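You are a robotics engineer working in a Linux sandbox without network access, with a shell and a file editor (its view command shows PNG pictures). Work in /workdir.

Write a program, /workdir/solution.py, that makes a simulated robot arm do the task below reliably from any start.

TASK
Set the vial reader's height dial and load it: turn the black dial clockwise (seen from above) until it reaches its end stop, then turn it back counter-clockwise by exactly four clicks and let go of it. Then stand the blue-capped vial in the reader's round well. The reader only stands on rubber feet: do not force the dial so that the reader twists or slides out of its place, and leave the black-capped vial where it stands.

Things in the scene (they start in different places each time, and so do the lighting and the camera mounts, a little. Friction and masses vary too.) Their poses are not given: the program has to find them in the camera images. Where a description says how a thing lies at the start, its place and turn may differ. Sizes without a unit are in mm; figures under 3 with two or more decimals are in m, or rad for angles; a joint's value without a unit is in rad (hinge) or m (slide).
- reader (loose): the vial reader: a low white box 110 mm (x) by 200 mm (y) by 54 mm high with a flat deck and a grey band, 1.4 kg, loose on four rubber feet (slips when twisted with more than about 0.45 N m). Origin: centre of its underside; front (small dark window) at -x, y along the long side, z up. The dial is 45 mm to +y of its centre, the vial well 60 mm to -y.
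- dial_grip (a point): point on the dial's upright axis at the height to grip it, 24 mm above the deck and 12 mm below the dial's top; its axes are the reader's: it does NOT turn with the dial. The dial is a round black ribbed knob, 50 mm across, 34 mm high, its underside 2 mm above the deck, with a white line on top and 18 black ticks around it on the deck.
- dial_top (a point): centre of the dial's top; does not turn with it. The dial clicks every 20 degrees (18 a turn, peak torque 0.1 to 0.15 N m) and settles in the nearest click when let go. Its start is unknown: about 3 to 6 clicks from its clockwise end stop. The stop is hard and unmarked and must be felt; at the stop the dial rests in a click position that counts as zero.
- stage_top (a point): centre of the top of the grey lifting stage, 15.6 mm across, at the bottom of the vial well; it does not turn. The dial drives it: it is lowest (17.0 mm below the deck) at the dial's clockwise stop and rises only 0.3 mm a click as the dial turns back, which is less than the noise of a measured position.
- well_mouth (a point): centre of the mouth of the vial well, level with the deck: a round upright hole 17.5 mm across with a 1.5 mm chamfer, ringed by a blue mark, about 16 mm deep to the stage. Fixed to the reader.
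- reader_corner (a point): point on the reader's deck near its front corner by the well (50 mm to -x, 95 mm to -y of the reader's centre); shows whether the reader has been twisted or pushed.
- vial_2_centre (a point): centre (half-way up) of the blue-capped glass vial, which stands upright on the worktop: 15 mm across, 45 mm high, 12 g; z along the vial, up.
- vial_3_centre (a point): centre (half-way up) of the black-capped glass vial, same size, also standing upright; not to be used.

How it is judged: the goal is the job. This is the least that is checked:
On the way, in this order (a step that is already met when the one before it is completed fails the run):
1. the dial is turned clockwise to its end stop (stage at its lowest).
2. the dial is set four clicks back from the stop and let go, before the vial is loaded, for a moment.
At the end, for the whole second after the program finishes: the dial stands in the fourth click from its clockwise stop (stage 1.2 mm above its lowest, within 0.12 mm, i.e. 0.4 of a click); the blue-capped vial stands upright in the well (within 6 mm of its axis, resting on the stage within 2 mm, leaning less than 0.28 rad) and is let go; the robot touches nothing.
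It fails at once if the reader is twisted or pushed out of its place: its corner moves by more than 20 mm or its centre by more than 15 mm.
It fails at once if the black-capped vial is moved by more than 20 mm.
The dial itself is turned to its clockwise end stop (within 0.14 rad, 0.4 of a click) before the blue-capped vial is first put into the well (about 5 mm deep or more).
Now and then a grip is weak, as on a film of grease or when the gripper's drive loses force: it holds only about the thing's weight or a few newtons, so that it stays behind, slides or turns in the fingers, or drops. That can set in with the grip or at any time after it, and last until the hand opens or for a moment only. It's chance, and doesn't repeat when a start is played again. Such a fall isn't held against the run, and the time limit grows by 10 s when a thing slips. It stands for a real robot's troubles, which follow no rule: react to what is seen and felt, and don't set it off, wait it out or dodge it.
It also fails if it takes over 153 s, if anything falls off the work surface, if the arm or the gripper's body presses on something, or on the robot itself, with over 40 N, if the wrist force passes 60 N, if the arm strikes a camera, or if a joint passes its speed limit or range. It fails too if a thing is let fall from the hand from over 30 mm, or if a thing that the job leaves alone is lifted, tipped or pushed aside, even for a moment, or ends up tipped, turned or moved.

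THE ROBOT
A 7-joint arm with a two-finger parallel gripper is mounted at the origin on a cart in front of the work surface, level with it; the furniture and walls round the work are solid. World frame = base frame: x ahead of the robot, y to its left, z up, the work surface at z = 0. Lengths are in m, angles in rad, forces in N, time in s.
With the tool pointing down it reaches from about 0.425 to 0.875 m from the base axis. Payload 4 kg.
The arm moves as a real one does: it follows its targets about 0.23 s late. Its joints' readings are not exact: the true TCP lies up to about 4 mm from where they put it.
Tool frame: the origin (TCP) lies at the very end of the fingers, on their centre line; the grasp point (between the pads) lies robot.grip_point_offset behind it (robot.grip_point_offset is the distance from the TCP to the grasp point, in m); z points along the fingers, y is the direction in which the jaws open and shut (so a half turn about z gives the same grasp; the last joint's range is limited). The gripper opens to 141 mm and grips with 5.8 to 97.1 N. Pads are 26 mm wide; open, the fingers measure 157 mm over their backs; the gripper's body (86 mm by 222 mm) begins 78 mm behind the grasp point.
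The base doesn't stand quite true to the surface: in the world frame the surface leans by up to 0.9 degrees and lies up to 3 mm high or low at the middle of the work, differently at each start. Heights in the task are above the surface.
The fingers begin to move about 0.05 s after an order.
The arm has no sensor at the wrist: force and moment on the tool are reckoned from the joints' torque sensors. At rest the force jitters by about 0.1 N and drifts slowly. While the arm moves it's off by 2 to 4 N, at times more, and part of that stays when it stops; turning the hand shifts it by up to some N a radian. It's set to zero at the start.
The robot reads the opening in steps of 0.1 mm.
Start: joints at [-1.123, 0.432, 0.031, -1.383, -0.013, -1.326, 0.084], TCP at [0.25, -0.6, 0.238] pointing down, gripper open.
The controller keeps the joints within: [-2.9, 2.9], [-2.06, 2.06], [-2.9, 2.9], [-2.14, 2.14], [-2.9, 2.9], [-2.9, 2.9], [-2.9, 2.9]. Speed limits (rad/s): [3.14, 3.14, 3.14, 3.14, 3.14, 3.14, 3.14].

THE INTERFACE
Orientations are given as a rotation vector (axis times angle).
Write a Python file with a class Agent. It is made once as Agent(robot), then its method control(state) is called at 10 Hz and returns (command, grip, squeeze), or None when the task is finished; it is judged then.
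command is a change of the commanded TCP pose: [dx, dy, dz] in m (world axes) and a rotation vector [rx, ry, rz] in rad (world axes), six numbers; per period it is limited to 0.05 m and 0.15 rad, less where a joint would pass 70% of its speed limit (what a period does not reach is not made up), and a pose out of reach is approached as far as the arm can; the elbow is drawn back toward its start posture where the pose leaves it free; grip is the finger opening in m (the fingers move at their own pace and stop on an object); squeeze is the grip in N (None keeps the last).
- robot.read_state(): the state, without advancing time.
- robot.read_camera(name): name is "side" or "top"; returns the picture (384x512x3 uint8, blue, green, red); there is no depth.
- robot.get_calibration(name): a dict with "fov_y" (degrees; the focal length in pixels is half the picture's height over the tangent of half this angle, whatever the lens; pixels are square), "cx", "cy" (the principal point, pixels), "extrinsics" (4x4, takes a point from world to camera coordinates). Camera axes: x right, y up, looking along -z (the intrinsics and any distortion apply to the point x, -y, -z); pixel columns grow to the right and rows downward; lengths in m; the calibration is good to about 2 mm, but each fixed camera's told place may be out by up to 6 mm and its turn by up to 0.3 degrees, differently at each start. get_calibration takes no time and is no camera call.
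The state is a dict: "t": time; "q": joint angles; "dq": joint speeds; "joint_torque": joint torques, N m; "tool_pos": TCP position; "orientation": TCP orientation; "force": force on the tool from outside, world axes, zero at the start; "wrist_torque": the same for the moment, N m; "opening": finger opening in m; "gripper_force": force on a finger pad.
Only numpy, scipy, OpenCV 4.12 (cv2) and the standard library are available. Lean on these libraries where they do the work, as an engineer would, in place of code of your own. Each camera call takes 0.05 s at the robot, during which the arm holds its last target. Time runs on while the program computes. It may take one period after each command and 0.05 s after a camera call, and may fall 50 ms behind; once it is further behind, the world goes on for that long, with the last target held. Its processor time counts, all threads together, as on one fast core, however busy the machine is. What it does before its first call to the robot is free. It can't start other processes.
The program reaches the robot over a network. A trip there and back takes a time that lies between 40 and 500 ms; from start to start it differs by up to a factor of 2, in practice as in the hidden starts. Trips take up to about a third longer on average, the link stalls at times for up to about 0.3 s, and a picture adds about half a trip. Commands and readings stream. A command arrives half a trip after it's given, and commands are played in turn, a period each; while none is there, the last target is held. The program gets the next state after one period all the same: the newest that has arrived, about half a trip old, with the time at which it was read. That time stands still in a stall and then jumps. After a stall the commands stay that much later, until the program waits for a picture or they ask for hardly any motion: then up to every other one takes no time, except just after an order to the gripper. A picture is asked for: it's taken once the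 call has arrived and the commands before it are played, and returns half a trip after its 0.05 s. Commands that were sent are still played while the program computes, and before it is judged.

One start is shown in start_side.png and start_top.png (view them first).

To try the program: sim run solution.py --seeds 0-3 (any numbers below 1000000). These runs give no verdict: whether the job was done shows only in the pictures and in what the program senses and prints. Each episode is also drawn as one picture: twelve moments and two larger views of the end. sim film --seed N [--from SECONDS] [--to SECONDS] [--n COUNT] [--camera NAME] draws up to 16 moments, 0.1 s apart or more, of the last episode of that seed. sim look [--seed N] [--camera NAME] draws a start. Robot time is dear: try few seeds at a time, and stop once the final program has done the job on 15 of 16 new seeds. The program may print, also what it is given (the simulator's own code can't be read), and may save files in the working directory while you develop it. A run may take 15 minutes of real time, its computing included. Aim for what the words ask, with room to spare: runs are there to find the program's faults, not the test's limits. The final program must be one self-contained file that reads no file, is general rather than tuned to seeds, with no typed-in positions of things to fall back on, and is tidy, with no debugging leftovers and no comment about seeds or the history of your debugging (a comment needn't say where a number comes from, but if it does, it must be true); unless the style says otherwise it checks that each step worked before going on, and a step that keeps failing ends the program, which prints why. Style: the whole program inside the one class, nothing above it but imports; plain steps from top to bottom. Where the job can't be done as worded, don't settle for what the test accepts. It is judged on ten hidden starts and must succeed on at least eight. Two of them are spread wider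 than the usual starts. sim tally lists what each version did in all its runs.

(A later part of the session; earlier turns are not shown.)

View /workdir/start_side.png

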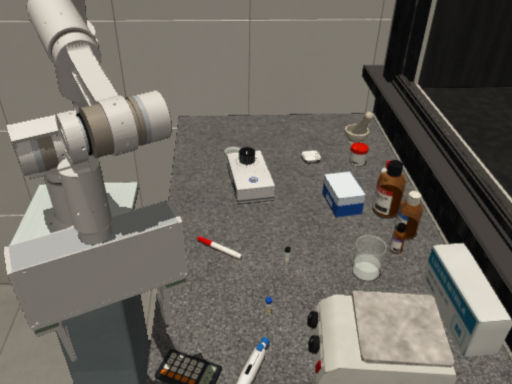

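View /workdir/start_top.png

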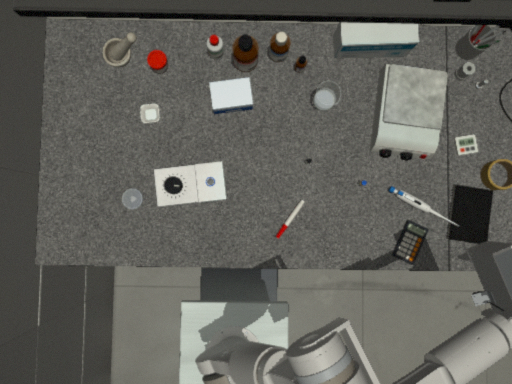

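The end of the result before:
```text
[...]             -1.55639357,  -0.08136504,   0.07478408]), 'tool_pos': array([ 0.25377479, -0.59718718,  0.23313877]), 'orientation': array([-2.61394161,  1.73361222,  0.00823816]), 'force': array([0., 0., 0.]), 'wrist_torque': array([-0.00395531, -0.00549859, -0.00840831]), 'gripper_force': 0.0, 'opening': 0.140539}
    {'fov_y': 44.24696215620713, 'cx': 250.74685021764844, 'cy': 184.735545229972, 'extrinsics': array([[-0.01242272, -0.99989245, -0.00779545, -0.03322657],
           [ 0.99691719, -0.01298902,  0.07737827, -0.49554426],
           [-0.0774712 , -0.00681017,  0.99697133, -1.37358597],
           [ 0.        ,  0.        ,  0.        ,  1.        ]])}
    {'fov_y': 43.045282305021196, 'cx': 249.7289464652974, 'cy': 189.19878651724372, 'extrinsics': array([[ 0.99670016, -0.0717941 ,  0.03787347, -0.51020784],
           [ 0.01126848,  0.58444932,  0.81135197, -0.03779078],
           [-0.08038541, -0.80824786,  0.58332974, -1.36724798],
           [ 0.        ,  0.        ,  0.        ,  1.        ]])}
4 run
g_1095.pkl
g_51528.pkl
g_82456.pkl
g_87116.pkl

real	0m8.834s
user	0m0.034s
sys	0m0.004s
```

```bash
cd /workdir; cat > dev/common.py <<'E'
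import numpy as np, cv2, pickle, glob
def KP(cal):
    f=192/np.tan(np.radians(cal['fov_y'])/2)
    K=np.array([[f,0,cal['cx']],[0,f,cal['cy']],[0,0,1]])
    return K@np.diag([1,-1,-1])@np.array(cal['extrinsics'])[:3]
def rect(im,P,x,y,z,half,res):
    n=int(2*half/res)+1
    A=np.array([[0,-res,x+half],[-res,0,y+half],[0,0,z],[0,0,1]])
    return cv2.warpPerspective(im,P@A,(n,n),flags=cv2.INTER_CUBIC|cv2.WARP_INVERSE_MAP)
E
cat > dev/v1.py <<'E'
from common import *
rows=[]
for f in sorted(glob.glob('../data/g_*')):
    d=pickle.load(open(f,'rb'))
    for c in('top','side'): print(c,np.linalg.inv(d[c]['cal']['extrinsics'])[:3,3], (d[c]['im'][0].astype(float)-d[c]['im'][1]).std())
    rows.append(np.hstack([rect(d[c]['im'][0],KP(d[c]['cal']),.62,-.03,.054,.35,.001)[150:550] for c in('top','side')]))
cv2.imwrite('../pics/z1.png',np.vstack(rows))
E
cd dev; python3 v1.py
```

View /workdir/pics/z1.png

```text
top [ 0.3891912  -0.05723814  1.4155493 ] 2.736574455345452
side [ 0.43251447 -1.12236444  0.84730003] 0.9893244026966311
top [ 0.38719047 -0.04901399  1.40751117] 2.5728143001527255
side [ 0.3990433  -1.11961837  0.84754137] 0.9356433048181833
top [ 0.4072427  -0.03593146  1.39492749] 2.535511543754934
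side [ 0.41232238 -1.1204306   0.83471702] 0.8072521310681905
top [ 0.4238972  -0.03383604  1.38856894] 2.611246179870879
side [ 0.44043846 -1.10772096  0.86575029] 0.8295016068066847
```

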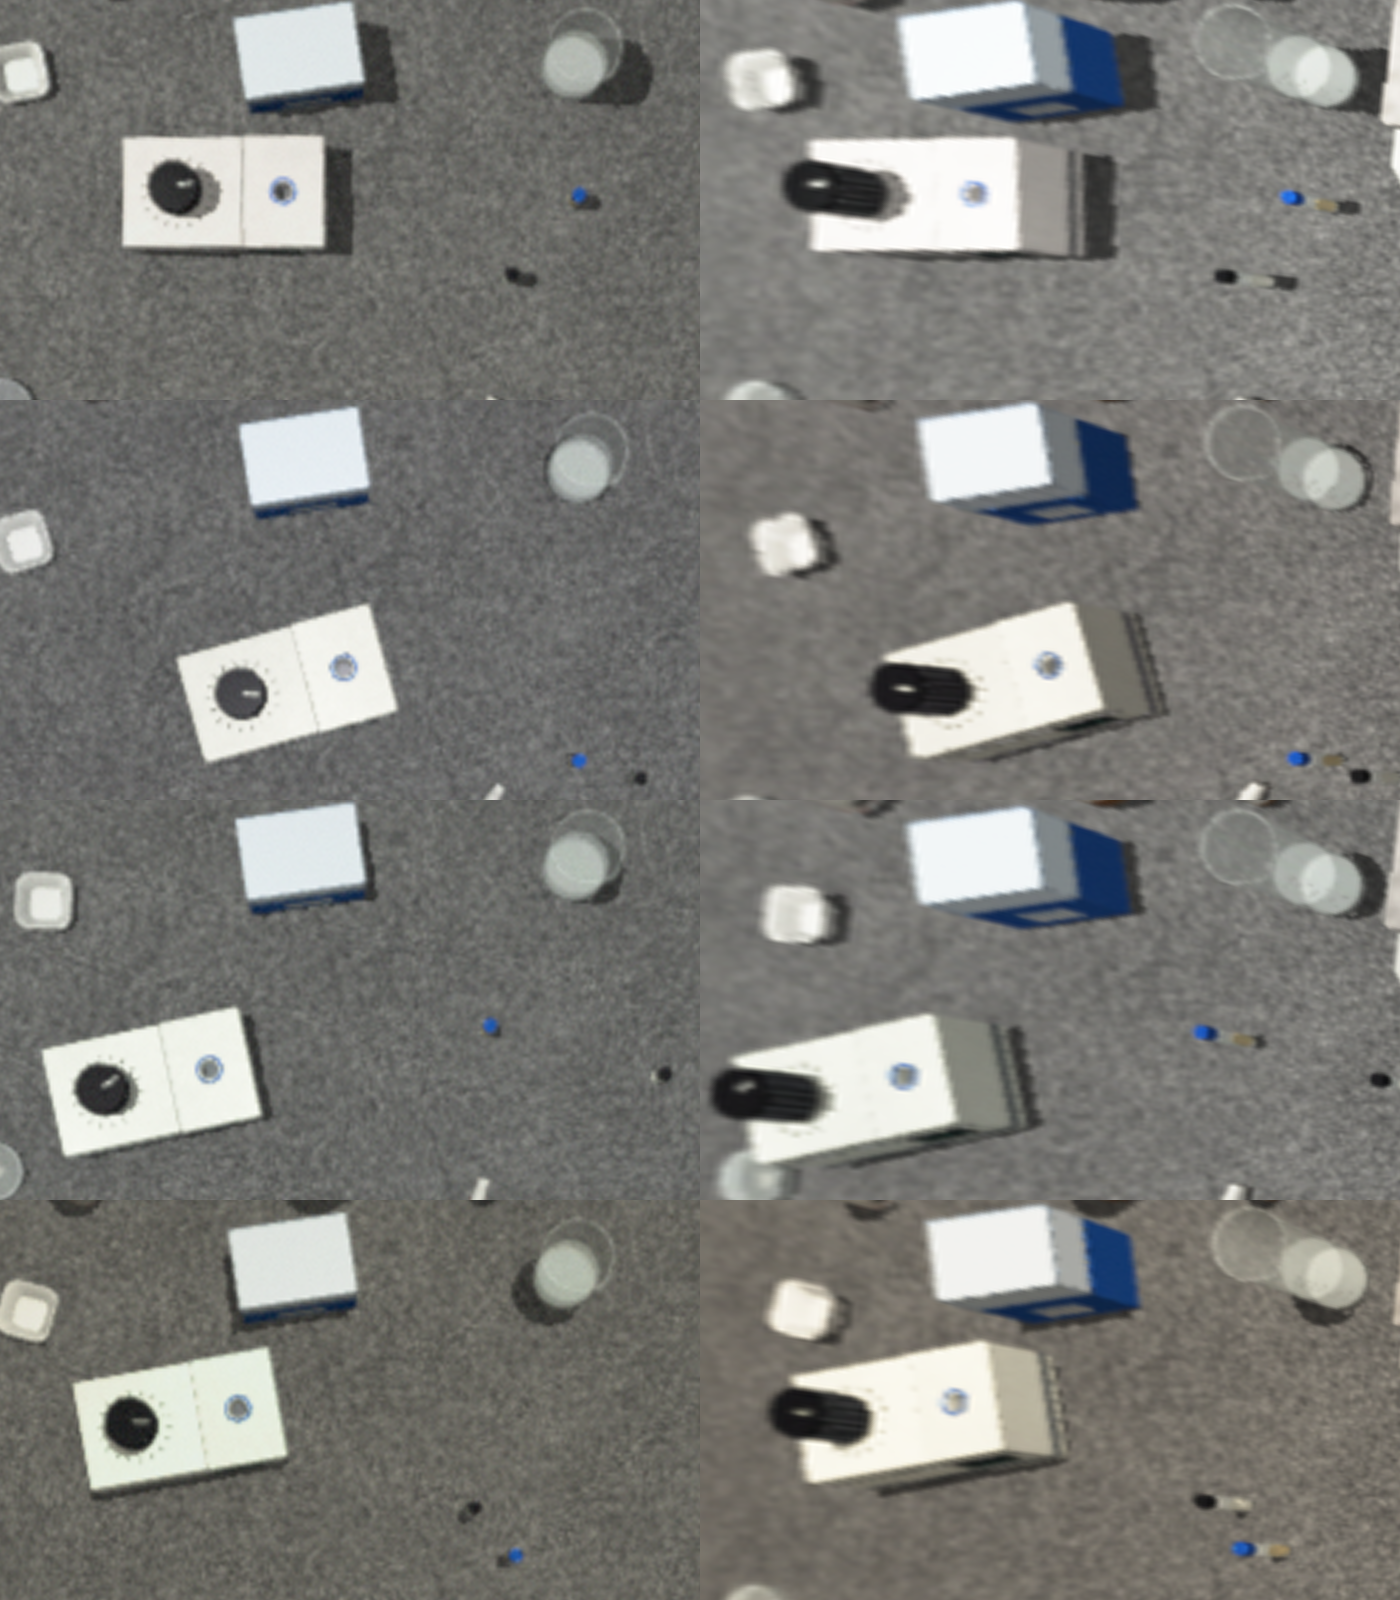

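```bash
cd /workdir; cat > dev/e1.py <<'E'
import numpy as np, cv2, pickle
from scipy.spatial.transform import Rotation as Rot
def KP(cal):
    f=192/np.tan(np.radians(cal['fov_y'])/2)
    K=np.array([[f,0,cal['cx']],[0,f,cal['cy']],[0,0,1]])
    return K@np.diag([1,-1,-1])@np.array(cal['extrinsics'])[:3]
def rect(im,P,x,y,z,half,res):
    n=int(2*half/res)+1
    A=np.array([[res,0,x-half],[0,res,y-half],[0,0,z],[0,0,1]])
    return cv2.warpPerspective(im,P@A,(n,n),flags=cv2.INTER_CUBIC|cv2.WARP_INVERSE_MAP)
def reader(im,P):
    g=cv2.cvtColor(rect(im,P,.65,0,.054,.45,.001),cv2.COLOR_BGR2GRAY)
    m=(g>np.median(g)*1.5).astype('u1'); m=cv2.morphologyEx(m,cv2.MORPH_CLOSE,np.ones((5,5)))
    best=min((cv2.minAreaRect(c) for c in cv2.findContours(m,0,1)[0]),key=lambda r:abs(max(r[1])-200)+abs(min(r[1])-110))
    c=np.array(best[0])*.001+[.2,-.45]; a=np.radians(best[2]+(90 if best[1][0]>best[1][1] else 0)); a=(a+np.pi/2)%np.pi-np.pi/2
    return c,a
def down(yaw): return Rot.from_euler('z',yaw)*Rot.from_euler('x',np.pi)
class Agent:
    def __init__(s,r): s.r=r; s.g=s.run(); s.log=[]; s.ims=[]; s.tag=''
    def control(s,st):
        s.st=st
        if not s.log: s.p=st['tool_pos'].copy(); s.R=Rot.from_rotvec(st['orientation']); s.o=.14; s.sq=5.8
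        s.log.append(dict(st,cp=s.p.copy(),cR=s.R.as_rotvec(),co=s.o,tag=s.tag))
        p,R=s.p.copy(),s.R
        try: next(s.g)
        except StopIteration:
            pickle.dump((s.log,s.ims,s.P),open('/workdir/data/e1.pkl','wb')); return None
        return np.r_[s.p-p,(s.R*R.inv()).as_rotvec()],s.o,s.sq
    def move(s,p,R=None,v=.25,w=.9):
        p0,R0=s.p.copy(),s.R; p=np.array(p); d=((R if R is not None else R0)*R0.inv()).as_rotvec()
        n=int(np.ceil(15*max(np.linalg.norm(p-p0)/v,np.linalg.norm(d)/w,.2)))
        for i in range(1,n+1):
            u=i/n;u=u*u*(3-2*u); s.p=p0+u*(p-p0); s.R=Rot.from_rotvec(u*d)*R0; yield
    def wait(s,n):
        for _ in range(n): yield
    def snap(s,c): s.ims.append((c,s.r.read_camera(c),s.r.read_state())); return s.ims[-1][1]
    def F(s): return np.mean([np.r_[l['force'],l['wrist_torque']] for l in s.log[-3:]],0)
    def run(s):
        s.P={c:KP(s.r.get_calibration(c)) for c in('top','side')}
        c,a=reader(s.snap('top'),s.P['top']); s.snap('side'); d=c+.045*np.array([-np.sin(a),np.cos(a)]); print(c,a,d)
        s.tag='go'; s.o=.085
        yield from s.move([.5,-.3,.22],down(-.2))
        yield from s.move([*d,.13],down(np.pi/2)); yield from s.wait(8); s.snap('side'); s.snap('top')
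        yield from s.move([*d,.0665],v=.1); yield from s.wait(12); s.snap('side'); yield from s.wait(10)
        F0=s.F(); s.tag='close'
        while s.o>.045:
            s.o-=.001; yield from s.wait(3)
            if np.linalg.norm((s.F()-F0)[:2])>1.5: break
        yield from s.wait(10)
        u=(s.F()-F0)[:2]; print('touch',s.st['opening'],u); u=np.array([np.sign(u[0]),0,0])
        e=(s.st['opening']-.05)/2
        s.tag='centre'
        yield from s.move(s.p+u*e); yield from s.wait(10); s.o=.04; s.sq=8
        yield from s.wait(15); s.snap('side'); yield from s.wait(6)
        F0=s.F(); s.tag='cw'
        for i in range(140):
            s.R=Rot.from_euler('z',-np.radians(1.0))*s.R; yield
            if s.st['wrist_torque'][2]-F0[5]>.3: break
        s.tag='hold'; yield from s.wait(10); s.tag='ccw'
        for i in range(40):
            s.R=Rot.from_euler('z',np.radians(2.0))*s.R; yield
        yield from s.wait(10); s.o=.08; s.tag='open'; yield from s.wait(10); s.snap('side')
        yield from s.move(s.p+[0,0,.1]); yield from s.move([.45,-.3,.2],down(0)); yield from s.wait(5); s.snap('top'); s.snap('side')
E
sim run dev/e1.py --seeds 1
cat > dev/plot.py <<'E'
import pickle,sys,numpy as np
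from scipy.spatial.transform import Rotation as Rot
log,ims,P=pickle.load(open(sys.argv[1],'rb'))[:3]
np.set_printoptions(precision=2,suppress=True,linewidth=200)
yaw=lambda r: np.degrees(np.arctan2(*Rot.from_rotvec(r).as_matrix()[1::-1,0]))
a,b,k=map(float,sys.argv[2:5])
for i,l in enumerate(log):
    if a<=l['t']<=b and i%int(k)==0: print(f"{l['t']:6.2f} {l['tag'][:8]:8s} p",' '.join(f'{x*1e3:7.1f}' for x in l['tool_pos']),'e',' '.join(f'{x*1e3:5.1f}' for x in l['tool_pos']-l['cp']),f"yaw {yaw(l['orientation']):6.1f} {yaw(l['cR']):6.1f} o {l['opening']*1e3:5.1f} {l['co']*1e3:5.1f} g {l['gripper_force']:4.1f} F",' '.join(f'{x:5.1f}' for x in l['force']),'T',' '.join(f'{x:6.3f}' for x in l['wrist_torque']))
E
python3 -c "import matplotlib; print(matplotlib.__version__)"; python3 dev/plot.py data/e1.pkl 0 100 2
```

```text
seed 1: ran (50.45 s)
  peaks (forces smoothed over 0.04 s; joint_speed as a share of its limit): {'wrist_N': 11.11, 'joint_speed': 0.2}
  printed:
    [0.60159476 0.14055432] 0.17722538106150298 [0.5936613  0.18484947]
    touch 0.049861 [4.84791755 3.04355767]
seed 1 drawn, picture: /workdir/pics/film_5_1.png
1 run
  0.00          p   249.1  -598.1   236.2 e   0.0   0.0   0.0 yaw  -67.5  -67.5 o 140.5 140.0 g  0.0 F   0.0   0.0   0.0 T  0.006 -0.014  0.004
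  1.61 go       p   249.1  -598.1   236.3 e  -4.9  -5.9   0.3 yaw  -67.5  -66.4 o 140.5  85.0 g  0.0 F  -0.2   0.4   0.2 T -0.008  0.008 -0.001
  1.80 go       p   249.1  -598.1   236.3 e -18.6 -22.1   1.2 yaw  -67.5  -63.3 o 140.5  85.0 g  0.0 F  -0.3   0.3   0.3 T -0.010  0.015 -0.019
  1.98 go       p   249.1  -598.1   236.3 e -39.2 -46.6   2.6 yaw  -67.5  -58.7 o 140.5  85.0 g  0.0 F  -0.3   0.3   0.3 T -0.030  0.003 -0.033
  2.17 go       p   249.7  -597.9   237.2 e -64.5 -77.1   5.2 yaw  -67.3  -52.9 o 121.7  85.0 g  0.0 F  -1.3   0.2  -1.1 T  0.068  0.064 -0.064
  2.40 go       p   257.8  -589.9   238.0 e -85.7 -103.9   7.9 yaw  -65.5  -46.4 o  89.3  85.0 g  0.0 F  -0.0   0.8  -0.4 T  0.049  0.042  0.063
  2.58 go       p   272.8  -573.2   237.1 e -101.8 -124.1   9.0 yaw  -62.3  -39.5 o  85.1  85.0 g  0.0 F   0.3   0.5  -0.4 T  0.037  0.036  0.050
  2.81 go       p   297.6  -544.5   235.6 e -108.0 -132.4   9.5 yaw  -56.9  -32.5 o  85.0  85.0 g  0.0 F   0.9   0.7   0.4 T -0.014 -0.026  0.112
  2.96 go       p   316.9  -522.0   234.4 e -118.1 -144.7  10.2 yaw  -52.7  -26.0 o  85.0  85.0 g  0.0 F   0.8   0.7   0.6 T -0.016 -0.034  0.085
  3.20 go       p   350.3  -482.4   232.2 e -110.5 -135.8   9.7 yaw  -45.2  -20.2 o  85.0  85.0 g  0.0 F   1.6   1.5   0.8 T -0.021 -0.061  0.178
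  3.39 go       p   379.5  -447.9   230.3 e -101.9 -125.8   9.1 yaw  -38.7  -15.6 o  85.0  85.0 g  0.0 F   1.5   1.7   0.4 T  0.024 -0.048  0.183
  3.61 go       p   412.4  -408.8   228.1 e -82.7 -102.9   7.8 yaw  -31.4  -12.6 o  85.0  85.0 g  0.0 F   2.1   3.4  -0.7 T  0.141 -0.002  0.300
  3.80 go       p   439.4  -376.4   226.3 e -60.6 -76.4   6.3 yaw  -25.3  -11.5 o  85.0  85.0 g  0.0 F   2.0   4.9  -0.6 T  0.202 -0.005  0.393
  3.98 go       p   461.6  -349.7   225.0 e -39.6 -55.5   6.1 yaw  -20.3  -10.2 o  85.0  85.0 g  0.0 F   1.3   4.0  -0.6 T  0.154 -0.007  0.327
  4.20 go       p   484.3  -320.8   225.0 e -19.9 -42.9   9.1 yaw  -15.1   -6.8 o  85.0  85.0 g  0.0 F   2.4   4.1   0.1 T  0.196 -0.070  0.352
  4.41 go       p   493.3  -306.6   222.4 e -15.8 -54.1  11.2 yaw  -12.6   -1.5 o  85.0  85.0 g  0.0 F   1.7   5.2  -0.5 T  0.179 -0.017  0.435
  4.59 go       p   498.7  -302.2   222.1 e -16.8 -82.4  17.0 yaw  -11.4    5.3 o  85.0  85.0 g  0.0 F   1.7   5.0  -0.4 T  0.166 -0.010  0.434
  4.79 go       p   501.3  -299.7   221.6 e -21.6 -118.5  23.7 yaw  -10.2   13.4 o  85.0  85.0 g  0.0 F   2.3   5.0   1.1 T  0.080 -0.073  0.509
  5.01 go       p   505.4  -279.6   216.3 e -25.8 -141.3  26.3 yaw   -6.4   22.4 o  85.0  85.0 g  0.0 F   2.8   5.1   0.1 T  0.131 -0.073  0.489
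  5.20 go       p   510.2  -253.7   212.6 e -29.8 -161.0  31.1 yaw   -1.1   31.9 o  85.0  85.0 g  0.0 F   3.0   6.3   0.5 T  0.162 -0.117  0.582
  5.38 go       p   516.1  -222.7   207.5 e -33.0 -176.8  34.6 yaw    5.1   41.7 o  85.0  85.0 g  0.0 F   2.2   6.3   0.1 T  0.173 -0.052  0.560
  5.59 go       p   524.1  -182.5   200.2 e -34.0 -183.1  36.0 yaw   13.4   51.4 o  85.0  85.0 g  0.0 F   0.2   7.7   0.1 T  0.212 -0.006  0.634
  5.79 go       p   532.4  -140.3   192.3 e -34.3 -185.3  36.4 yaw   22.2   60.7 o  85.0  85.0 g  0.0 F   1.3   7.7   0.5 T  0.208 -0.072  0.660
  6.00 go       p   541.6   -93.5   185.1 e -33.0 -179.4  36.7 yaw   32.2   69.3 o  85.0  85.0 g  0.0 F   0.0   8.0  -0.1 T  0.221 -0.018  0.633
  6.20 go       p   550.7   -47.2   178.2 e -30.8 -169.1  36.5 yaw   41.9   76.8 o  85.0  85.0 g  0.0 F  -1.6  10.3   0.4 T  0.288  0.032  0.820
  6.39 go       p   558.4    -3.3   169.6 e -28.7 -154.4  33.3 yaw   51.3   82.9 o  85.0  85.0 g  0.0 F  -2.0  10.5   1.6 T  0.354 -0.057  0.812
  6.59 go       p   564.3    41.5   159.7 e -26.9 -130.6  27.3 yaw   60.7   87.3 o  85.0  85.0 g  0.0 F  -1.3   9.3   0.3 T  0.301 -0.004  0.631
  6.79 go       p   571.5    85.2   152.2 e -21.9 -98.2  21.9 yaw   69.5   89.7 o  85.0  85.0 g  0.0 F  -2.0  11.1  -0.7 T  0.321  0.110  0.652
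  7.00 go       p   578.2   121.4   145.4 e -15.4 -63.4  15.4 yaw   77.2   90.0 o  85.0  85.0 g  0.0 F  -2.1  10.0   0.6 T  0.341  0.025  0.554
  7.20 go       p   585.8   149.1   139.7 e  -7.9 -35.7   9.7 yaw   82.9   90.0 o  85.0  85.0 g  0.0 F  -4.1   9.3   0.3 T  0.303  0.102  0.612
  7.38 go       p   590.6   168.1   135.7 e  -3.1 -16.8   5.7 yaw   86.7   90.0 o  85.0  85.0 g  0.0 F  -3.8   9.6   1.1 T  0.391  0.091  0.549
  7.61 go       p   594.5   178.8   133.1 e   0.8  -6.0   3.1 yaw   89.3   90.0 o  85.0  85.0 g  0.0 F  -4.7  10.8  -0.2 T  0.278  0.143  0.664
  9.52 go       p   594.6   183.0   132.3 e   1.0  -1.9   4.1 yaw   90.1   90.0 o  85.0  85.0 g  0.0 F  -4.3   9.8   1.6 T  0.392  0.111  0.547
  9.74 go       p   594.6   183.0   132.3 e   1.0  -1.9  16.0 yaw   90.1   90.0 o  85.0  85.0 g  0.0 F  -4.3   9.9   1.8 T  0.409  0.096  0.577
  9.94 go       p   594.6   183.0   132.3 e   1.0  -1.9  34.1 yaw   90.1   90.0 o  85.0  85.0 g  0.0 F  -4.5   9.9   1.6 T  0.407  0.094  0.574
 10.12 go       p   594.8   183.0   132.0 e   1.1  -1.9  51.8 yaw   90.1   90.0 o  85.0  85.0 g  0.0 F  -4.4  10.0   1.8 T  0.422  0.101  0.579
 10.34 go       p   596.8   183.7   127.4 e   3.1  -1.1  59.1 yaw   90.1   90.0 o  85.0  85.0 g  0.0 F  -4.1  10.3   1.5 T  0.374  0.085  0.600
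 10.53 go       p   595.9   184.4   116.4 e   2.3  -0.4  49.9 yaw   90.1   90.0 o  85.0  85.0 g  0.0 F  -4.3  11.6   1.2 T  0.401  0.085  0.605
 10.72 go       p   594.6   185.5    99.2 e   1.0   0.7  32.7 yaw   90.3   90.0 o  85.0  85.0 g  0.0 F  -3.5  10.2   0.9 T  0.378  0.082  0.512
 10.94 go       p   594.5   183.6    81.6 e   0.9  -1.3  15.1 yaw   90.1   90.0 o  85.0  85.0 g  0.0 F  -4.3  10.9  -0.4 T  0.276  0.118  0.601
 11.13 go       p   594.5   183.2    72.5 e   0.8  -1.7   6.0 yaw   90.1   90.0 o  85.0  85.0 g  0.0 F  -4.3  11.0  -0.7 T  0.264  0.137  0.600
 11.32 go       p   594.4   183.0    69.7 e   0.8  -1.9   3.2 yaw   90.1   90.0 o  85.0  85.0 g  0.0 F  -4.2  10.1   0.4 T  0.329  0.119  0.579
 11.51 go       p   593.4   182.6    68.3 e  -0.3  -2.3   1.8 yaw   90.1   90.0 o  85.0  85.0 g  0.0 F  -3.3  10.0   0.7 T  0.339  0.090  0.493
 12.62 go       p   594.6   183.0    68.7 e   0.9  -1.9   2.2 yaw   90.1   90.0 o  85.0  85.0 g  0.0 F  -4.5   9.6   0.1 T  0.288  0.136  0.573
 12.82 go       p   594.6   183.0    68.8 e   1.0  -1.9   2.3 yaw   90.1   90.0 o  85.0  85.0 g  0.0 F  -4.6   9.7   0.2 T  0.289  0.118  0.587
 13.02 go       p   594.6   182.9    68.8 e   1.0  -1.9   2.3 yaw   90.1   90.0 o  85.0  85.0 g  0.0 F  -4.6   9.5   0.2 T  0.294  0.127  0.569
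 13.22 go       p   594.6   182.9    68.8 e   1.0  -1.9   2.3 yaw   90.1   90.0 o  85.0  85.0 g  0.0 F  -4.6   9.5   0.3 T  0.288  0.134  0.592
 13.42 go       p   594.7   183.0    68.7 e   1.0  -1.9   2.2 yaw   90.1   90.0 o  85.0  85.0 g  0.0 F  -4.6   9.6   0.3 T  0.293  0.129  0.574
 13.62 close    p   594.7   183.0    68.7 e   1.0  -1.8   2.2 yaw   90.1   90.0 o  85.0  84.0 g  0.0 F  -4.5   9.6   0.3 T  0.285  0.114  0.576
 13.77 close    p   594.7   183.0    68.7 e   1.0  -1.8   2.2 yaw   90.1   90.0 o  85.0  84.0 g  0.0 F  -4.4   9.8   0.2 T  0.297  0.125  0.572
 13.96 close    p   594.7   183.0    68.7 e   1.1  -1.8   2.2 yaw   90.1   90.0 o  85.0  83.0 g  0.0 F  -4.5   9.8   0.1 T  0.285  0.133  0.591
 14.22 close    p   594.8   183.0    68.7 e   1.1  -1.8   2.2 yaw   90.1   90.0 o  84.0  82.0 g  0.0 F  -4.3   9.9   0.0 T  0.283  0.117  0.570
 14.43 close    p   594.8   183.1    68.8 e   1.2  -1.8   2.3 yaw   90.1   90.0 o  83.5  82.0 g  0.0 F  -4.5   9.9   0.0 T  0.295  0.142  0.599
 14.62 close    p   594.7   183.0    68.7 e   1.0  -1.9   2.2 yaw   90.1   90.0 o  83.1  81.0 g  0.0 F  -4.4  10.4  -0.0 T  0.286  0.126  0.574
 14.78 close    p   594.6   183.0    68.7 e   1.0  -1.9   2.2 yaw   90.1   90.0 o  82.2  80.0 g  0.0 F  -4.3  10.3   0.1 T  0.298  0.146  0.584
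 15.01 close    p   594.6   183.0    68.7 e   0.9  -1.9   2.2 yaw   90.1   90.0 o  81.9  80.0 g  0.0 F  -4.4  10.3   0.1 T  0.293  0.124  0.597
 15.22 close    p   594.6   182.9    68.7 e   0.9  -1.9   2.2 yaw   90.1   90.0 o  81.0  79.0 g  0.0 F  -4.4  10.4   0.1 T  0.304  0.124  0.584
 15.39 close    p   594.6   183.0    68.8 e   0.9  -1.9   2.3 yaw   90.1   90.0 o  80.1  78.0 g  0.0 F  -4.4  10.3   0.0 T  0.289  0.120  0.580
 15.62 close    p   594.6   182.9    68.8 e   0.9  -1.9   2.3 yaw   90.1   90.0 o  80.0  78.0 g  0.0 F  -4.4  10.3  -0.0 T  0.295  0.123  0.587
 15.82 close    p   594.6   182.9    68.7 e   0.9  -1.9   2.2 yaw   90.1   90.0 o  79.0  77.0 g  0.0 F  -4.4  10.3  -0.1 T  0.292  0.144  0.600
 16.01 close    p   594.6   182.9    68.8 e   0.9  -1.9   2.3 yaw   90.1   90.0 o  78.3  76.0 g  0.0 F  -4.6  10.3   0.0 T  0.288  0.123  0.601
 16.21 close    p   594.6   182.9    68.8 e   0.9  -1.9   2.3 yaw   90.1   90.0 o  78.1  76.0 g  0.0 F  -4.6  10.2   0.0 T  0.287  0.133  0.609
 16.43 close    p   594.6   182.9    68.8 e   0.9  -1.9   2.3 yaw   90.1   90.0 o  77.0  75.0 g  0.0 F  -4.6  10.2  -0.0 T  0.299  0.122  0.585
 16.56 close    p   594.6   182.9    68.8 e   0.9  -1.9   2.3 yaw   90.1   90.0 o  76.9  74.0 g  0.0 F  -4.6  10.3  -0.1 T  0.298  0.153  0.596
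 16.82 close    p   594.6   182.9    68.8 e   0.9  -1.9   2.3 yaw   90.1   90.0 o  76.0  74.0 g  0.0 F  -4.7  10.2   0.1 T  0.278  0.124  0.618
 17.01 close    p   594.6   182.9    68.8 e   0.9  -1.9   2.3 yaw   90.1   90.0 o  75.1  73.0 g  0.0 F  -4.7  10.2   0.1 T  0.289  0.120  0.615
 17.22 close    p   594.6   182.9    68.8 e   0.9  -1.9   2.3 yaw   90.1   90.0 o  74.3  72.0 g  0.0 F  -4.7  10.3   0.1 T  0.301  0.120  0.605
 17.38 close    p   594.6   182.9    68.8 e   0.9  -1.9   2.3 yaw   90.1   90.0 o  74.0  72.0 g  0.0 F  -4.7  10.4   0.1 T  0.298  0.125  0.620
 17.62 close    p   594.6   182.9    68.7 e   0.9  -1.9   2.2 yaw   90.1   90.0 o  73.1  71.0 g  0.0 F  -4.7  10.4   0.1 T  0.297  0.136  0.620
 17.82 close    p   594.6   182.9    68.8 e   0.9  -1.9   2.3 yaw   90.1   90.0 o  72.2  70.0 g  0.0 F  -4.7  10.4   0.1 T  0.308  0.133  0.606
 17.96 close    p   594.6   182.9    68.8 e   0.9  -1.9   2.3 yaw   90.1   90.0 o  72.0  70.0 g  0.0 F  -4.7  10.5   0.0 T  0.288  0.140  0.607
 18.23 close    p   594.6   182.9    68.8 e   0.9  -1.9   2.3 yaw   90.1   90.0 o  71.0  69.0 g  0.0 F  -4.7  10.4   0.2 T  0.303  0.126  0.601
 18.42 close    p   594.6   182.9    68.8 e   0.9  -1.9   2.3 yaw   90.1   90.0 o  70.2  68.0 g  0.0 F  -4.8  10.4   0.2 T  0.303  0.135  0.607
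 18.62 close    p   594.6   182.9    68.8 e   0.9  -1.9   2.3 yaw   90.1   90.0 o  70.0  68.0 g  0.0 F  -4.7  10.4   0.2 T  0.304  0.142  0.610
 18.79 close    p   594.6   182.9    68.8 e   0.9  -1.9   2.3 yaw   90.1   90.0 o  69.0  67.0 g  0.0 F  -4.8  10.3   0.1 T  0.303  0.123  0.621
 19.02 close    p   594.6   182.9    68.8 e   0.9  -1.9   2.3 yaw   90.1   90.0 o  68.3  66.0 g  0.0 F  -4.7  10.2   0.1 T  0.296  0.127  0.614
 19.18 close    p   594.6   182.9    68.8 e   0.9  -1.9   2.3 yaw   90.1   90.0 o  67.9  66.0 g  0.0 F  -4.8  10.1   0.2 T  0.295  0.146  0.616
 19.43 close    p   594.6   182.9    68.8 e   0.9  -1.9   2.3 yaw   90.1   90.0 o  67.0  65.0 g  0.0 F  -4.7  10.2   0.2 T  0.292  0.139  0.608
 19.56 close    p   594.6   182.9    68.8 e   0.9  -1.9   2.3 yaw   90.1   90.0 o  66.9  64.0 g  0.0 F  -4.7  10.1   0.2 T  0.286  0.118  0.598
 19.82 close    p   594.6   182.9    68.8 e   0.9  -1.9   2.3 yaw   90.1   90.0 o  66.0  64.0 g  0.0 F  -4.8  10.1   0.2 T  0.293  0.132  0.604
 20.02 close    p   594.6   182.9    68.8 e   0.9  -1.9   2.3 yaw   90.1   90.0 o  65.0  63.0 g  0.0 F  -4.7  10.1   0.1 T  0.294  0.142  0.604
 20.21 close    p   594.6   182.9    68.8 e   0.9  -1.9   2.3 yaw   90.1   90.0 o  64.3  62.0 g  0.0 F  -4.8  10.0   0.1 T  0.302  0.138  0.595
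 20.41 close    p   594.6   182.9    68.8 e   0.9  -1.9   2.3 yaw   90.1   90.0 o  64.0  62.0 g  0.0 F  -4.7  10.1   0.0 T  0.289  0.145  0.618
 20.61 close    p   594.6   182.9    68.8 e   0.9  -1.9   2.3 yaw   90.1   90.0 o  63.1  61.0 g  0.0 F  -4.7  10.0   0.1 T  0.297  0.116  0.596
 20.82 close    p   594.6   182.9    68.8 e   0.9  -1.9   2.3 yaw   90.1   90.0 o  62.2  60.0 g  0.0 F  -4.7   9.9   0.2 T  0.304  0.140  0.634
 21.01 close    p   594.6   183.0    68.8 e   0.9  -1.9   2.3 yaw   90.1   90.0 o  62.0  60.0 g  0.0 F  -4.8   9.9   0.1 T  0.285  0.130  0.611
 21.22 close    p   594.6   183.0    68.8 e   1.0  -1.9   2.3 yaw   90.1   90.0 o  61.0  59.0 g  0.0 F  -4.5   9.8   0.2 T  0.282  0.123  0.591
 21.37 close    p   594.5   182.9    68.7 e   0.8  -1.9   2.2 yaw   90.1   90.0 o  60.7  58.0 g  0.0 F  -4.8  10.3   0.2 T  0.325  0.137  0.626
 21.61 close    p   594.4   182.9    68.7 e   0.8  -2.0   2.2 yaw   90.1   90.0 o  60.0  58.0 g  0.0 F  -4.8  10.3   0.4 T  0.335  0.133  0.621
 21.82 close    p   594.6   182.9    68.8 e   0.9  -1.9   2.3 yaw   90.1   90.0 o  59.0  57.0 g  0.0 F  -4.7  10.5   0.3 T  0.318  0.128  0.614
 22.02 close    p   594.6   182.9    68.8 e   0.9  -1.9   2.3 yaw   90.1   90.0 o  58.2  56.0 g  0.0 F  -4.9  10.4   0.1 T  0.305  0.134  0.632
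 22.23 close    p   594.5   182.9    68.7 e   0.9  -1.9   2.2 yaw   90.1   90.0 o  58.0  56.0 g  0.0 F  -4.7  10.3   0.2 T  0.313  0.136  0.631
 22.41 close    p   594.5   182.9    68.7 e   0.8  -1.9   2.2 yaw   90.1   90.0 o  57.0  55.0 g  0.0 F  -4.8  10.4   0.3 T  0.318  0.138  0.613
 22.62 close    p   594.5   182.9    68.7 e   0.8  -2.0   2.2 yaw   90.1   90.0 o  56.2  54.0 g  0.0 F  -4.9  10.4   0.4 T  0.317  0.144  0.623
 22.82 close    p   594.6   183.0    68.8 e   1.0  -1.9   2.3 yaw   90.1   90.0 o  56.0  54.0 g  0.0 F  -4.5  10.4   0.3 T  0.310  0.121  0.596
 23.00 close    p   594.6   183.0    68.8 e   1.0  -1.9   2.3 yaw   90.1   90.0 o  55.1  53.0 g  0.0 F  -4.6  10.6   0.4 T  0.327  0.118  0.615
 23.20 close    p   594.6   183.0    68.8 e   0.9  -1.9   2.3 yaw   90.1   90.0 o  54.4  52.0 g  0.0 F  -4.5  10.8   0.5 T  0.345  0.129  0.594
 23.43 close    p   594.6   182.9    68.9 e   0.9  -1.9   2.4 yaw   90.1   90.0 o  54.0  52.0 g  0.0 F  -4.4  10.7   0.5 T  0.347  0.115  0.614
 23.57 close    p   594.9   183.0    68.9 e   1.2  -1.9   2.4 yaw   90.1   90.0 o  53.1  51.0 g  0.1 F  -4.3  10.9   0.3 T  0.325  0.085  0.640
 23.82 close    p   595.3   183.1    68.6 e   1.7  -1.7   2.1 yaw   90.1   90.0 o  52.2  50.0 g  0.0 F  -4.0  10.6   0.4 T  0.318  0.073  0.572
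 24.02 close    p   595.4   183.2    68.6 e   1.8  -1.7   2.1 yaw   90.1   90.0 o  52.0  50.0 g  0.1 F  -3.9  10.6  -0.0 T  0.256  0.071  0.583
 24.22 close    p   595.8   183.1    68.8 e   2.1  -1.7   2.3 yaw   90.1   90.0 o  51.1  49.0 g  1.0 F  -2.6  10.9  -1.5 T  0.325 -0.286  0.626
< truncated lines 110-113 >
...5 yaw   90.0   90.0 o  49.9  49.0 g  5.8 F   0.3  12.6  -2.0 T  0.620 -0.946  0.674
 25.22 close    p   596.0   182.9    69.1 e   2.4  -1.9   2.6 yaw   90.0   90.0 o  49.9  49.0 g  5.8 F   0.2  12.8  -2.0 T  0.645 -0.941  0.683
 25.38 centre   p   596.0   182.9    69.1 e   2.4  -1.9   2.6 yaw   90.0   90.0 o  49.9  49.0 g  5.8 F   0.3  12.7  -2.2 T  0.621 -0.966  0.683
 25.58 centre   p   596.0   182.9    69.1 e   2.4  -1.9   2.6 yaw   90.0   90.0 o  49.9  49.0 g  5.8 F   0.4  12.8  -2.1 T  0.624 -0.979  0.673
 25.80 centre   p   596.0   182.9    69.1 e   2.4  -1.9   2.6 yaw   90.0   90.0 o  49.9  49.0 g  5.8 F   0.5  12.8  -2.1 T  0.624 -0.992  0.676
 26.01 centre   p   596.0   182.9    69.1 e   2.4  -1.9   2.6 yaw   90.0   90.0 o  49.9  49.0 g  5.8 F   0.5  12.9  -2.2 T  0.623 -0.988  0.676
 26.18 centre   p   596.0   182.9    69.1 e   2.4  -1.9   2.6 yaw   90.0   90.0 o  49.9  49.0 g  5.8 F   0.5  12.7  -2.3 T  0.589 -0.994  0.674
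 26.43 centre   p   596.0   182.9    69.1 e   2.4  -1.9   2.6 yaw   90.0   90.0 o  49.9  49.0 g  5.8 F   0.5  12.6  -2.4 T  0.583 -1.013  0.671
 26.61 centre   p   596.0   182.9    69.1 e   2.4  -1.9   2.6 yaw   90.0   90.0 o  49.9  49.0 g  5.8 F   0.5  12.6  -2.5 T  0.580 -1.007  0.664
 26.82 centre   p   596.0   182.9    69.1 e   2.4  -1.9   2.6 yaw   90.0   90.0 o  49.9  40.0 g  5.8 F   0.6  12.6  -2.4 T  0.599 -1.011  0.665
 27.02 centre   p   596.0   182.9    69.1 e   2.4  -1.9   2.6 yaw   90.0   90.0 o  49.9  40.0 g  5.8 F   0.6  12.6  -2.6 T  0.604 -1.026  0.675
 27.23 centre   p   596.0   182.9    69.1 e   2.4  -1.9   2.6 yaw   90.0   90.0 o  49.7  40.0 g  8.0 F   0.6  12.5  -2.6 T  0.582 -1.011  0.645
 27.43 centre   p   596.0   182.9    69.1 e   2.4  -1.9   2.6 yaw   90.0   90.0 o  49.7  40.0 g  8.0 F   0.6  12.6  -2.7 T  0.602 -1.009  0.667
 27.62 centre   p   596.0   182.9    69.1 e   2.4  -1.9   2.6 yaw   90.0   90.0 o  49.7  40.0 g  8.0 F   0.5  12.5  -2.7 T  0.594 -1.022  0.653
 27.82 centre   p   595.9   182.9    69.1 e   2.3  -1.9   2.6 yaw   90.0   90.0 o  49.7  40.0 g  8.0 F   0.3  12.4  -2.5 T  0.564 -0.878  0.665
 27.98 centre   p   595.8   182.9    69.1 e   2.2  -1.9   2.6 yaw   90.0   90.0 o  49.7  40.0 g  8.0 F   0.6  12.7  -2.6 T  0.571 -0.949  0.652
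 29.07 centre   p   595.8   182.9    69.1 e   2.2  -1.9   2.6 yaw   90.0   90.0 o  49.7  40.0 g  8.0 F   0.9  12.6  -2.8 T  0.553 -0.971  0.631
 29.29 centre   p   595.8   182.9    69.1 e   2.2  -1.9   2.6 yaw   90.0   90.0 o  49.7  40.0 g  8.0 F   0.8  12.5  -2.8 T  0.551 -0.971  0.628
 29.48 centre   p   595.8   182.9    69.1 e   2.2  -1.9   2.6 yaw   90.0   90.0 o  49.7  40.0 g  8.0 F   0.9  12.6  -2.8 T  0.570 -0.961  0.624
 29.69 cw       p   595.8   182.9    69.1 e   2.2  -1.9   2.6 yaw   90.0   89.0 o  49.7  40.0 g  8.0 F   0.9  12.5  -2.8 T  0.549 -0.971  0.635
 29.89 cw       p   595.8   182.9    69.1 e   2.2  -1.9   2.6 yaw   90.0   87.0 o  49.7  40.0 g  8.0 F   0.9  12.5  -2.7 T  0.556 -0.979  0.620
 30.07 cw       p   595.8   182.9    69.1 e   2.2  -1.9   2.6 yaw   90.0   85.0 o  49.7  40.0 g  8.0 F   0.9  12.5  -2.7 T  0.566 -0.985  0.626
 30.31 cw       p   595.8   182.9    69.1 e   2.2  -2.0   2.6 yaw   89.9   83.0 o  49.7  40.0 g  8.0 F   0.6  12.7  -3.1 T  0.580 -1.044  0.710
 30.51 cw       p   595.5   182.9    69.1 e   1.9  -2.0   2.6 yaw   88.6   81.0 o  49.7  40.0 g  8.0 F   1.9  13.6  -2.7 T  0.588 -0.980  0.728
 30.72 cw       p   595.4   182.8    69.1 e   1.8  -2.0   2.6 yaw   86.8   79.0 o  49.7  40.0 g  8.0 F   1.0  13.2  -2.9 T  0.534 -0.930  0.795
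 30.91 cw       p   595.3   182.8    69.1 e   1.7  -2.0   2.6 yaw   84.9   77.0 o  49.7  40.0 g  8.0 F   2.2  12.1  -4.1 T  0.520 -0.932  0.678
 31.08 cw       p   595.2   182.8    69.0 e   1.6  -2.0   2.5 yaw   83.2   75.0 o  49.7  40.0 g  8.0 F   1.5  11.8  -3.9 T  0.437 -0.983  0.665
 31.31 cw       p   595.0   182.8    69.0 e   1.4  -2.1   2.5 yaw   80.9   73.0 o  49.7  40.0 g  8.0 F   1.3  10.9  -3.0 T  0.492 -1.010  0.676
 31.50 cw       p   594.9   182.8    69.0 e   1.4  -2.1   2.5 yaw   79.0   71.0 o  49.7  40.0 g  8.0 F   1.0  10.7  -1.0 T  0.543 -0.866  0.652
 31.71 cw       p   595.0   182.7    69.0 e   1.4  -2.1   2.5 yaw   76.8   69.0 o  49.7  40.0 g  8.0 F   0.7  12.4  -1.6 T  0.581 -0.882  0.747
 31.88 cw       p   594.9   182.7    69.0 e   1.4  -2.2   2.5 yaw   74.8   67.0 o  49.7  40.0 g  8.0 F   0.1  12.4  -1.2 T  0.605 -0.877  0.784
 32.09 cw       p   595.0   182.6    69.0 e   1.4  -2.2   2.5 yaw   72.6   65.0 o  49.7  40.0 g  8.0 F   1.6  12.1  -1.9 T  0.506 -0.987  0.751
 32.29 cw       p   595.1   182.6    69.0 e   1.5  -2.3   2.5 yaw   71.1   63.0 o  49.7  40.0 g  8.0 F   1.9  11.7  -1.3 T  0.565 -0.993  0.775
 32.49 cw       p   595.1   182.5    69.0 e   1.6  -2.3   2.5 yaw   69.2   61.0 o  49.7  40.0 g  8.0 F   2.3  12.8  -2.1 T  0.603 -1.129  0.865
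 32.69 cw       p   595.2   182.5    69.0 e   1.6  -2.4   2.5 yaw   67.2   59.0 o  49.7  40.0 g  8.0 F   1.8  11.8  -0.6 T  0.612 -1.012  0.909
 32.88 cw       p   595.2   182.4    69.0 e   1.6  -2.4   2.5 yaw   65.4   57.0 o  49.7  40.0 g  8.0 F   2.6  11.8  -1.2 T  0.588 -1.048  0.836
 33.12 cw       p   595.2   182.4    69.0 e   1.6  -2.5   2.5 yaw   62.9   55.0 o  49.7  40.0 g  8.0 F   2.0  11.5  -1.8 T  0.487 -0.971  0.820
 33.29 cw       p   595.1   182.3    69.0 e   1.5  -2.5   2.5 yaw   61.2   53.0 o  49.7  40.0 g  8.0 F   2.6  11.6  -0.2 T  0.622 -0.987  0.808
 33.52 cw       p   595.2   182.3    69.0 e   1.6  -2.6   2.5 yaw   58.9   51.0 o  49.7  40.0 g  8.0 F   2.3  12.3  -1.5 T  0.588 -0.966  0.831
 33.70 cw       p   595.2   182.2    69.0 e   1.6  -2.7   2.5 yaw   56.6   49.0 o  49.7  40.0 g  8.0 F   3.7  11.9  -2.1 T  0.564 -0.964  0.742
 33.91 cw       p   595.2   182.1    69.0 e   1.6  -2.8   2.5 yaw   54.5   47.0 o  49.7  40.0 g  8.0 F   3.7  11.6  -2.5 T  0.514 -1.028  0.750
 34.12 cw       p   595.3   182.0    69.0 e   1.7  -2.8   2.5 yaw   52.6   45.0 o  49.7  40.0 g  8.0 F   5.0  11.7  -2.5 T  0.584 -1.102  0.716
 34.31 cw       p   595.3   182.0    69.0 e   1.7  -2.9   2.5 yaw   51.0   43.0 o  49.7  40.0 g  8.0 F   4.3  10.7  -1.3 T  0.537 -1.078  0.803
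 34.52 cw       p   595.4   181.9    69.0 e   1.8  -3.0   2.5 yaw   48.9   41.0 o  49.7  40.0 g  8.0 F   4.5  10.7  -1.3 T  0.549 -1.102  0.787
 34.71 cw       p   595.4   181.8    69.0 e   1.8  -3.1   2.5 yaw   47.0   39.0 o  49.7  40.0 g  8.0 F   4.4  10.8  -1.6 T  0.519 -1.038  0.941
 34.89 hold     p   595.5   181.7    69.0 e   1.9  -3.1   2.5 yaw   45.2   39.0 o  49.7  40.0 g  8.0 F   5.4  11.2  -2.0 T  0.529 -1.077  0.907
 35.09 hold     p   595.4   181.6    69.0 e   1.8  -3.2   2.5 yaw   43.1   39.0 o  49.7  40.0 g  8.0 F   4.8  11.8  -0.3 T  0.617 -1.182  0.863
 35.27 hold     p   595.4   181.5    69.0 e   1.8  -3.3   2.5 yaw   41.3   39.0 o  49.7  40.0 g  8.0 F   4.9  11.7  -1.0 T  0.605 -1.095  0.858
 35.51 hold     p   595.5   181.5    69.0 e   1.9  -3.4   2.5 yaw   39.3   39.0 o  49.7  40.0 g  8.0 F   4.4  11.1  -1.7 T  0.615 -1.054  0.779
 35.70 hold     p   595.5   181.4    68.9 e   1.9  -3.4   2.4 yaw   38.6   39.0 o  49.7  40.0 g  8.0 F   3.8  10.8   0.5 T  0.523 -0.875  0.744
 35.85 ccw      p   595.5   181.5    68.8 e   1.9  -3.4   2.3 yaw   38.7   43.0 o  49.7  40.0 g  8.0 F   1.8  10.6   6.0 T  0.438 -0.454  0.814
 36.08 ccw      p   595.5   181.5    68.7 e   2.0  -3.4   2.2 yaw   38.8   47.0 o  49.7  40.0 g  8.0 F  -0.2   9.8   9.4 T  0.250 -0.126  0.759
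 36.28 ccw      p   595.6   181.5    68.8 e   2.0  -3.4   2.3 yaw   38.7   51.0 o  49.7  40.0 g  8.0 F  -0.1   9.8   9.2 T  0.164 -0.196  0.763
 36.52 ccw      p   595.5   181.5    68.8 e   1.9  -3.3   2.3 yaw   39.9   55.0 o  49.7  40.0 g  8.0 F   1.2   9.1   7.2 T  0.161 -0.211  0.723
 36.71 ccw      p   595.3   181.7    68.8 e   1.7  -3.2   2.3 yaw   43.1   59.0 o  49.7  40.0 g  8.0 F   1.9   9.9   8.3 T  0.294 -0.429  0.741
 36.89 ccw      p   595.1   181.8    68.8 e   1.6  -3.0   2.3 yaw   46.8   63.0 o  49.7  40.0 g  8.0 F   0.9   9.8   8.0 T  0.413 -0.412  0.781
 37.06 ccw      p   595.0   182.0    68.8 e   1.4  -2.9   2.3 yaw   50.1   67.0 o  49.7  40.0 g  8.0 F   1.6  10.3   8.9 T  0.415 -0.411  0.678
 37.32 ccw      p   594.8   182.2    68.8 e   1.2  -2.7   2.3 yaw   54.8   71.0 o  49.7  40.0 g  8.0 F   0.9  11.1   8.3 T  0.365 -0.305  0.560
 37.49 ccw      p   594.6   182.3    68.8 e   1.1  -2.5   2.3 yaw   58.3   75.0 o  49.7  40.0 g  8.0 F   0.3  11.2   7.9 T  0.352 -0.237  0.581
 37.70 ccw      p   594.4   182.5    68.8 e   0.8  -2.4   2.3 yaw   62.6   79.0 o  49.7  40.0 g  8.0 F  -0.6  10.9   8.5 T  0.343  0.039  0.693
 37.92 ccw      p   594.2   182.6    68.7 e   0.6  -2.3   2.2 yaw   67.4   83.0 o  49.7  40.0 g  8.0 F  -1.6  11.7   9.1 T  0.300  0.056  0.794
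 38.11 ccw      p   594.0   182.7    68.7 e   0.4  -2.2   2.2 yaw   70.8   87.0 o  49.7  40.0 g  8.0 F  -1.4  10.8   8.9 T  0.277  0.081  0.580
 38.31 ccw      p   593.8   182.8    68.7 e   0.2  -2.1   2.2 yaw   74.7   91.0 o  49.7  40.0 g  8.0 F  -0.8   9.8   8.1 T  0.177  0.030  0.431
 38.51 ccw      p   593.5   182.8    68.7 e  -0.0  -2.0   2.2 yaw   78.8   95.0 o  49.7  40.0 g  8.0 F  -2.8  10.5   9.6 T  0.332  0.058  0.546
 38.69 ccw      p   593.3   182.9    68.7 e  -0.2  -2.0   2.2 yaw   82.5   99.0 o  49.7  40.0 g  8.0 F  -2.7  11.1   9.7 T  0.328  0.032  0.610
 38.89 ccw      p   593.1   182.9    68.7 e  -0.5  -1.9   2.2 yaw   86.9  103.0 o  49.7  40.0 g  8.0 F  -3.5  10.5   9.0 T  0.252  0.115  0.651
 39.10 ccw      p   592.9   182.9    68.7 e  -0.7  -1.9   2.2 yaw   90.9  107.0 o  49.7  40.0 g  8.0 F  -4.1  11.6   9.9 T  0.363  0.091  0.589
 39.31 ccw      p   592.6   183.0    68.6 e  -0.9  -1.9   2.1 yaw   94.8  111.0 o  49.7  40.0 g  8.0 F  -5.1  10.5   9.3 T  0.216  0.280  0.468
 39.49 ccw      p   592.4   182.9    68.6 e  -1.2  -1.9   2.1 yaw   98.5  115.0 o  49.7  40.0 g  8.0 F  -7.3  10.2  10.1 T  0.183  0.540  0.542
 39.71 ccw      p   592.2   182.9    68.5 e  -1.4  -1.9   2.0 yaw  102.8  119.0 o  49.7  40.0 g  8.0 F  -7.9  10.1  10.4 T  0.144  0.618  0.530
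 39.85 ccw      p   592.0   182.9    68.4 e  -1.6  -2.0   1.9 yaw  105.9  119.0 o  49.7  40.0 g  8.0 F  -8.9   9.3   9.3 T  0.054  0.619  0.583
 40.11 ccw      p   591.7   182.8    68.4 e  -1.9  -2.1   1.9 yaw  110.8  119.0 o  49.7  40.0 g  8.0 F  -7.9   9.1  10.3 T  0.040  0.759  0.300
 40.32 ccw      p   591.5   182.7    68.4 e  -2.1  -2.1   1.9 yaw  114.8  119.0 o  49.7  40.0 g  8.0 F -10.2   9.0   9.9 T -0.024  0.852  0.336
 40.51 ccw      p   591.3   182.7    68.4 e  -2.2  -2.2   1.9 yaw  117.6  119.0 o  49.7  40.0 g  8.0 F  -9.8   9.0  10.8 T  0.028  0.912  0.304
 40.70 ccw      p   591.2   182.6    68.4 e  -2.4  -2.2   1.9 yaw  118.7  119.0 o  49.7  40.0 g  8.0 F  -6.0   9.7   6.8 T  0.258  0.199  0.269
 40.92 open     p   591.2   182.6    68.4 e  -2.4  -2.3   1.9 yaw  119.0  119.0 o  49.7  80.0 g  8.0 F  -4.8  10.0   5.7 T  0.225  0.126  0.193
 41.12 open     p   591.2   182.6    68.4 e  -2.4  -2.3   1.9 yaw  119.0  119.0 o  49.7  80.0 g  8.0 F  -4.9   9.9   2.3 T  0.214  0.153  0.238
 41.25 open     p   591.2   182.5    68.5 e  -2.4  -2.3   2.0 yaw  119.1  119.0 o  49.7  80.0 g  8.0 F  -5.2  10.1   0.6 T  0.278  0.232  0.220
 41.49 open     p   593.1   183.5    68.6 e  -0.5  -1.3   2.1 yaw  119.1  119.0 o  61.8  80.0 g  0.0 F  -7.8  10.0   1.1 T  0.356  0.222  0.453
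 41.70 open     p   593.8   183.7    68.7 e   0.2  -1.2   2.2 yaw  119.2  119.0 o  79.5  80.0 g  0.0 F  -8.2   9.5   0.5 T  0.295  0.234  0.487
 42.82 open     p   594.5   183.0    68.8 e   0.9  -1.9 -23.7 yaw  119.1  119.0 o  80.0  80.0 g  0.0 F  -7.9   9.7   0.7 T  0.326  0.230  0.470
 43.02 open     p   594.5   183.0    68.8 e   1.0  -1.9 -71.8 yaw  119.1  119.0 o  80.0  80.0 g  0.0 F  -8.0   9.8   0.7 T  0.328  0.240  0.466
 43.23 open     p   594.7   183.0    68.8 e   1.1  -1.8 -97.7 yaw  119.1  119.0 o  80.0  80.0 g  0.0 F  -8.6   9.9   0.2 T  0.292  0.258  0.495
 43.42 open     p   593.5   182.7    77.8 e   1.3   2.4 -89.0 yaw  119.1  117.9 o  80.0  80.0 g  0.0 F  -6.0   9.8  -2.0 T  0.228  0.170  0.284
 43.57 open     p   594.8   183.0   101.9 e   6.4  15.7 -65.8 yaw  119.1  114.7 o  80.0  80.0 g  0.0 F  -7.0   9.5  -1.6 T  0.154  0.168  0.410
 43.76 open     p   595.5   183.2   135.7 e  13.1  36.2 -33.5 yaw  119.1  109.7 o  80.0  80.0 g  0.0 F  -6.3   8.8  -1.3 T  0.108  0.159  0.327
 44.02 open     p   594.5   182.0   162.8 e  20.0  61.5  -8.1 yaw  118.8  103.2 o  80.0  80.0 g  0.0 F  -6.8   9.5   0.3 T  0.267  0.177  0.396
 44.20 open     p   593.6   177.0   168.2 e  28.4  88.2  -5.0 yaw  117.5   95.4 o  80.0  80.0 g  0.0 F  -6.9  10.8  -0.5 T  0.260  0.205  0.376
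 44.42 open     p   590.1   163.6   171.0 e  35.5 110.6  -4.6 yaw  114.0   86.6 o  80.0  80.0 g  0.0 F  -6.9  11.1   0.3 T  0.334  0.195  0.450
 44.62 open     p   581.8   141.3   172.0 e  38.7 127.1  -6.3 yaw  108.9   77.1 o  80.0  80.0 g  0.0 F  -5.7  11.1  -1.2 T  0.222  0.145  0.436
 44.76 open     p   576.3   122.5   173.2 e  45.3 149.0  -7.9 yaw  104.3   67.1 o  80.0  80.0 g  0.0 F  -6.1  11.0  -0.8 T  0.252  0.153  0.549
 45.02 open     p   564.2    80.8   176.2 e  45.5 148.8  -7.8 yaw   94.1   57.0 o  80.0  80.0 g  0.0 F  -5.2  11.2  -0.3 T  0.311  0.160  0.616
 45.23 open     p   553.7    44.9   178.8 e  47.2 154.0  -8.0 yaw   85.3   46.8 o  80.0  80.0 g  0.0 F  -3.6  12.0   0.0 T  0.344  0.096  0.640
 45.40 open     p   543.5    11.1   181.1 e  48.8 160.1  -8.4 yaw   77.0   37.1 o  80.0  80.0 g  0.0 F  -1.9  12.2  -0.2 T  0.320  0.067  0.612
 45.59 open     p   532.1   -27.5   183.9 e  48.5 158.9  -8.3 yaw   67.5   27.9 o  80.0  80.0 g  0.0 F  -2.4  11.4   0.0 T  0.323  0.069  0.735
 45.81 open     p   519.9   -71.0   186.9 e  46.3 149.3  -7.6 yaw   56.8   19.6 o  80.0  80.0 g  0.0 F  -0.8  11.4   0.6 T  0.365 -0.006  0.752
 45.99 open     p   509.4  -108.1   189.4 e  44.4 141.5  -7.1 yaw   47.8   12.4 o  80.0  80.0 g  0.0 F  -0.8  10.9  -0.1 T  0.299  0.046  0.818
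 46.23 open     p   492.8  -153.4   191.7 e  34.9 119.7  -6.4 yaw   36.4    6.6 o  80.0  80.0 g  0.0 F   0.4  10.4   0.3 T  0.298 -0.039  0.785
 46.42 open     p   481.5  -190.8   195.5 e  28.5  99.1  -3.8 yaw   27.3    2.5 o  80.0  80.0 g  0.0 F   1.4  10.6   0.4 T  0.287 -0.056  0.830
 46.62 open     p   470.7  -224.9   197.8 e  20.4  73.9  -2.1 yaw   19.2    0.3 o  80.0  80.0 g  0.0 F   1.2   7.1  -0.1 T  0.117 -0.004  0.660
 46.83 open     p   462.0  -254.3   199.9 e  12.0  45.7  -0.1 yaw   11.9   -0.0 o  80.0  80.0 g  0.0 F   1.7   8.1  -0.6 T  0.199  0.050  0.696
 47.02 open     p   457.6  -275.8   200.9 e   7.6  24.2   0.9 yaw    6.5   -0.0 o  80.0  80.0 g  0.0 F   3.0   8.1   0.1 T  0.216 -0.084  0.707
 47.20 open     p   453.3  -290.6   201.7 e   3.3   9.4   1.7 yaw    3.0   -0.0 o  80.0  80.0 g  0.0 F   2.6   6.8  -1.1 T  0.199  0.058  0.637
Traceback (most recent call last):
  File "<string>", line 1, in <module>
    import matplotlib; print(matplotlib.__version__)
    ^^^^^^^^^^^^^^^^^
ModuleNotFoundError: No module named 'matplotlib'
```

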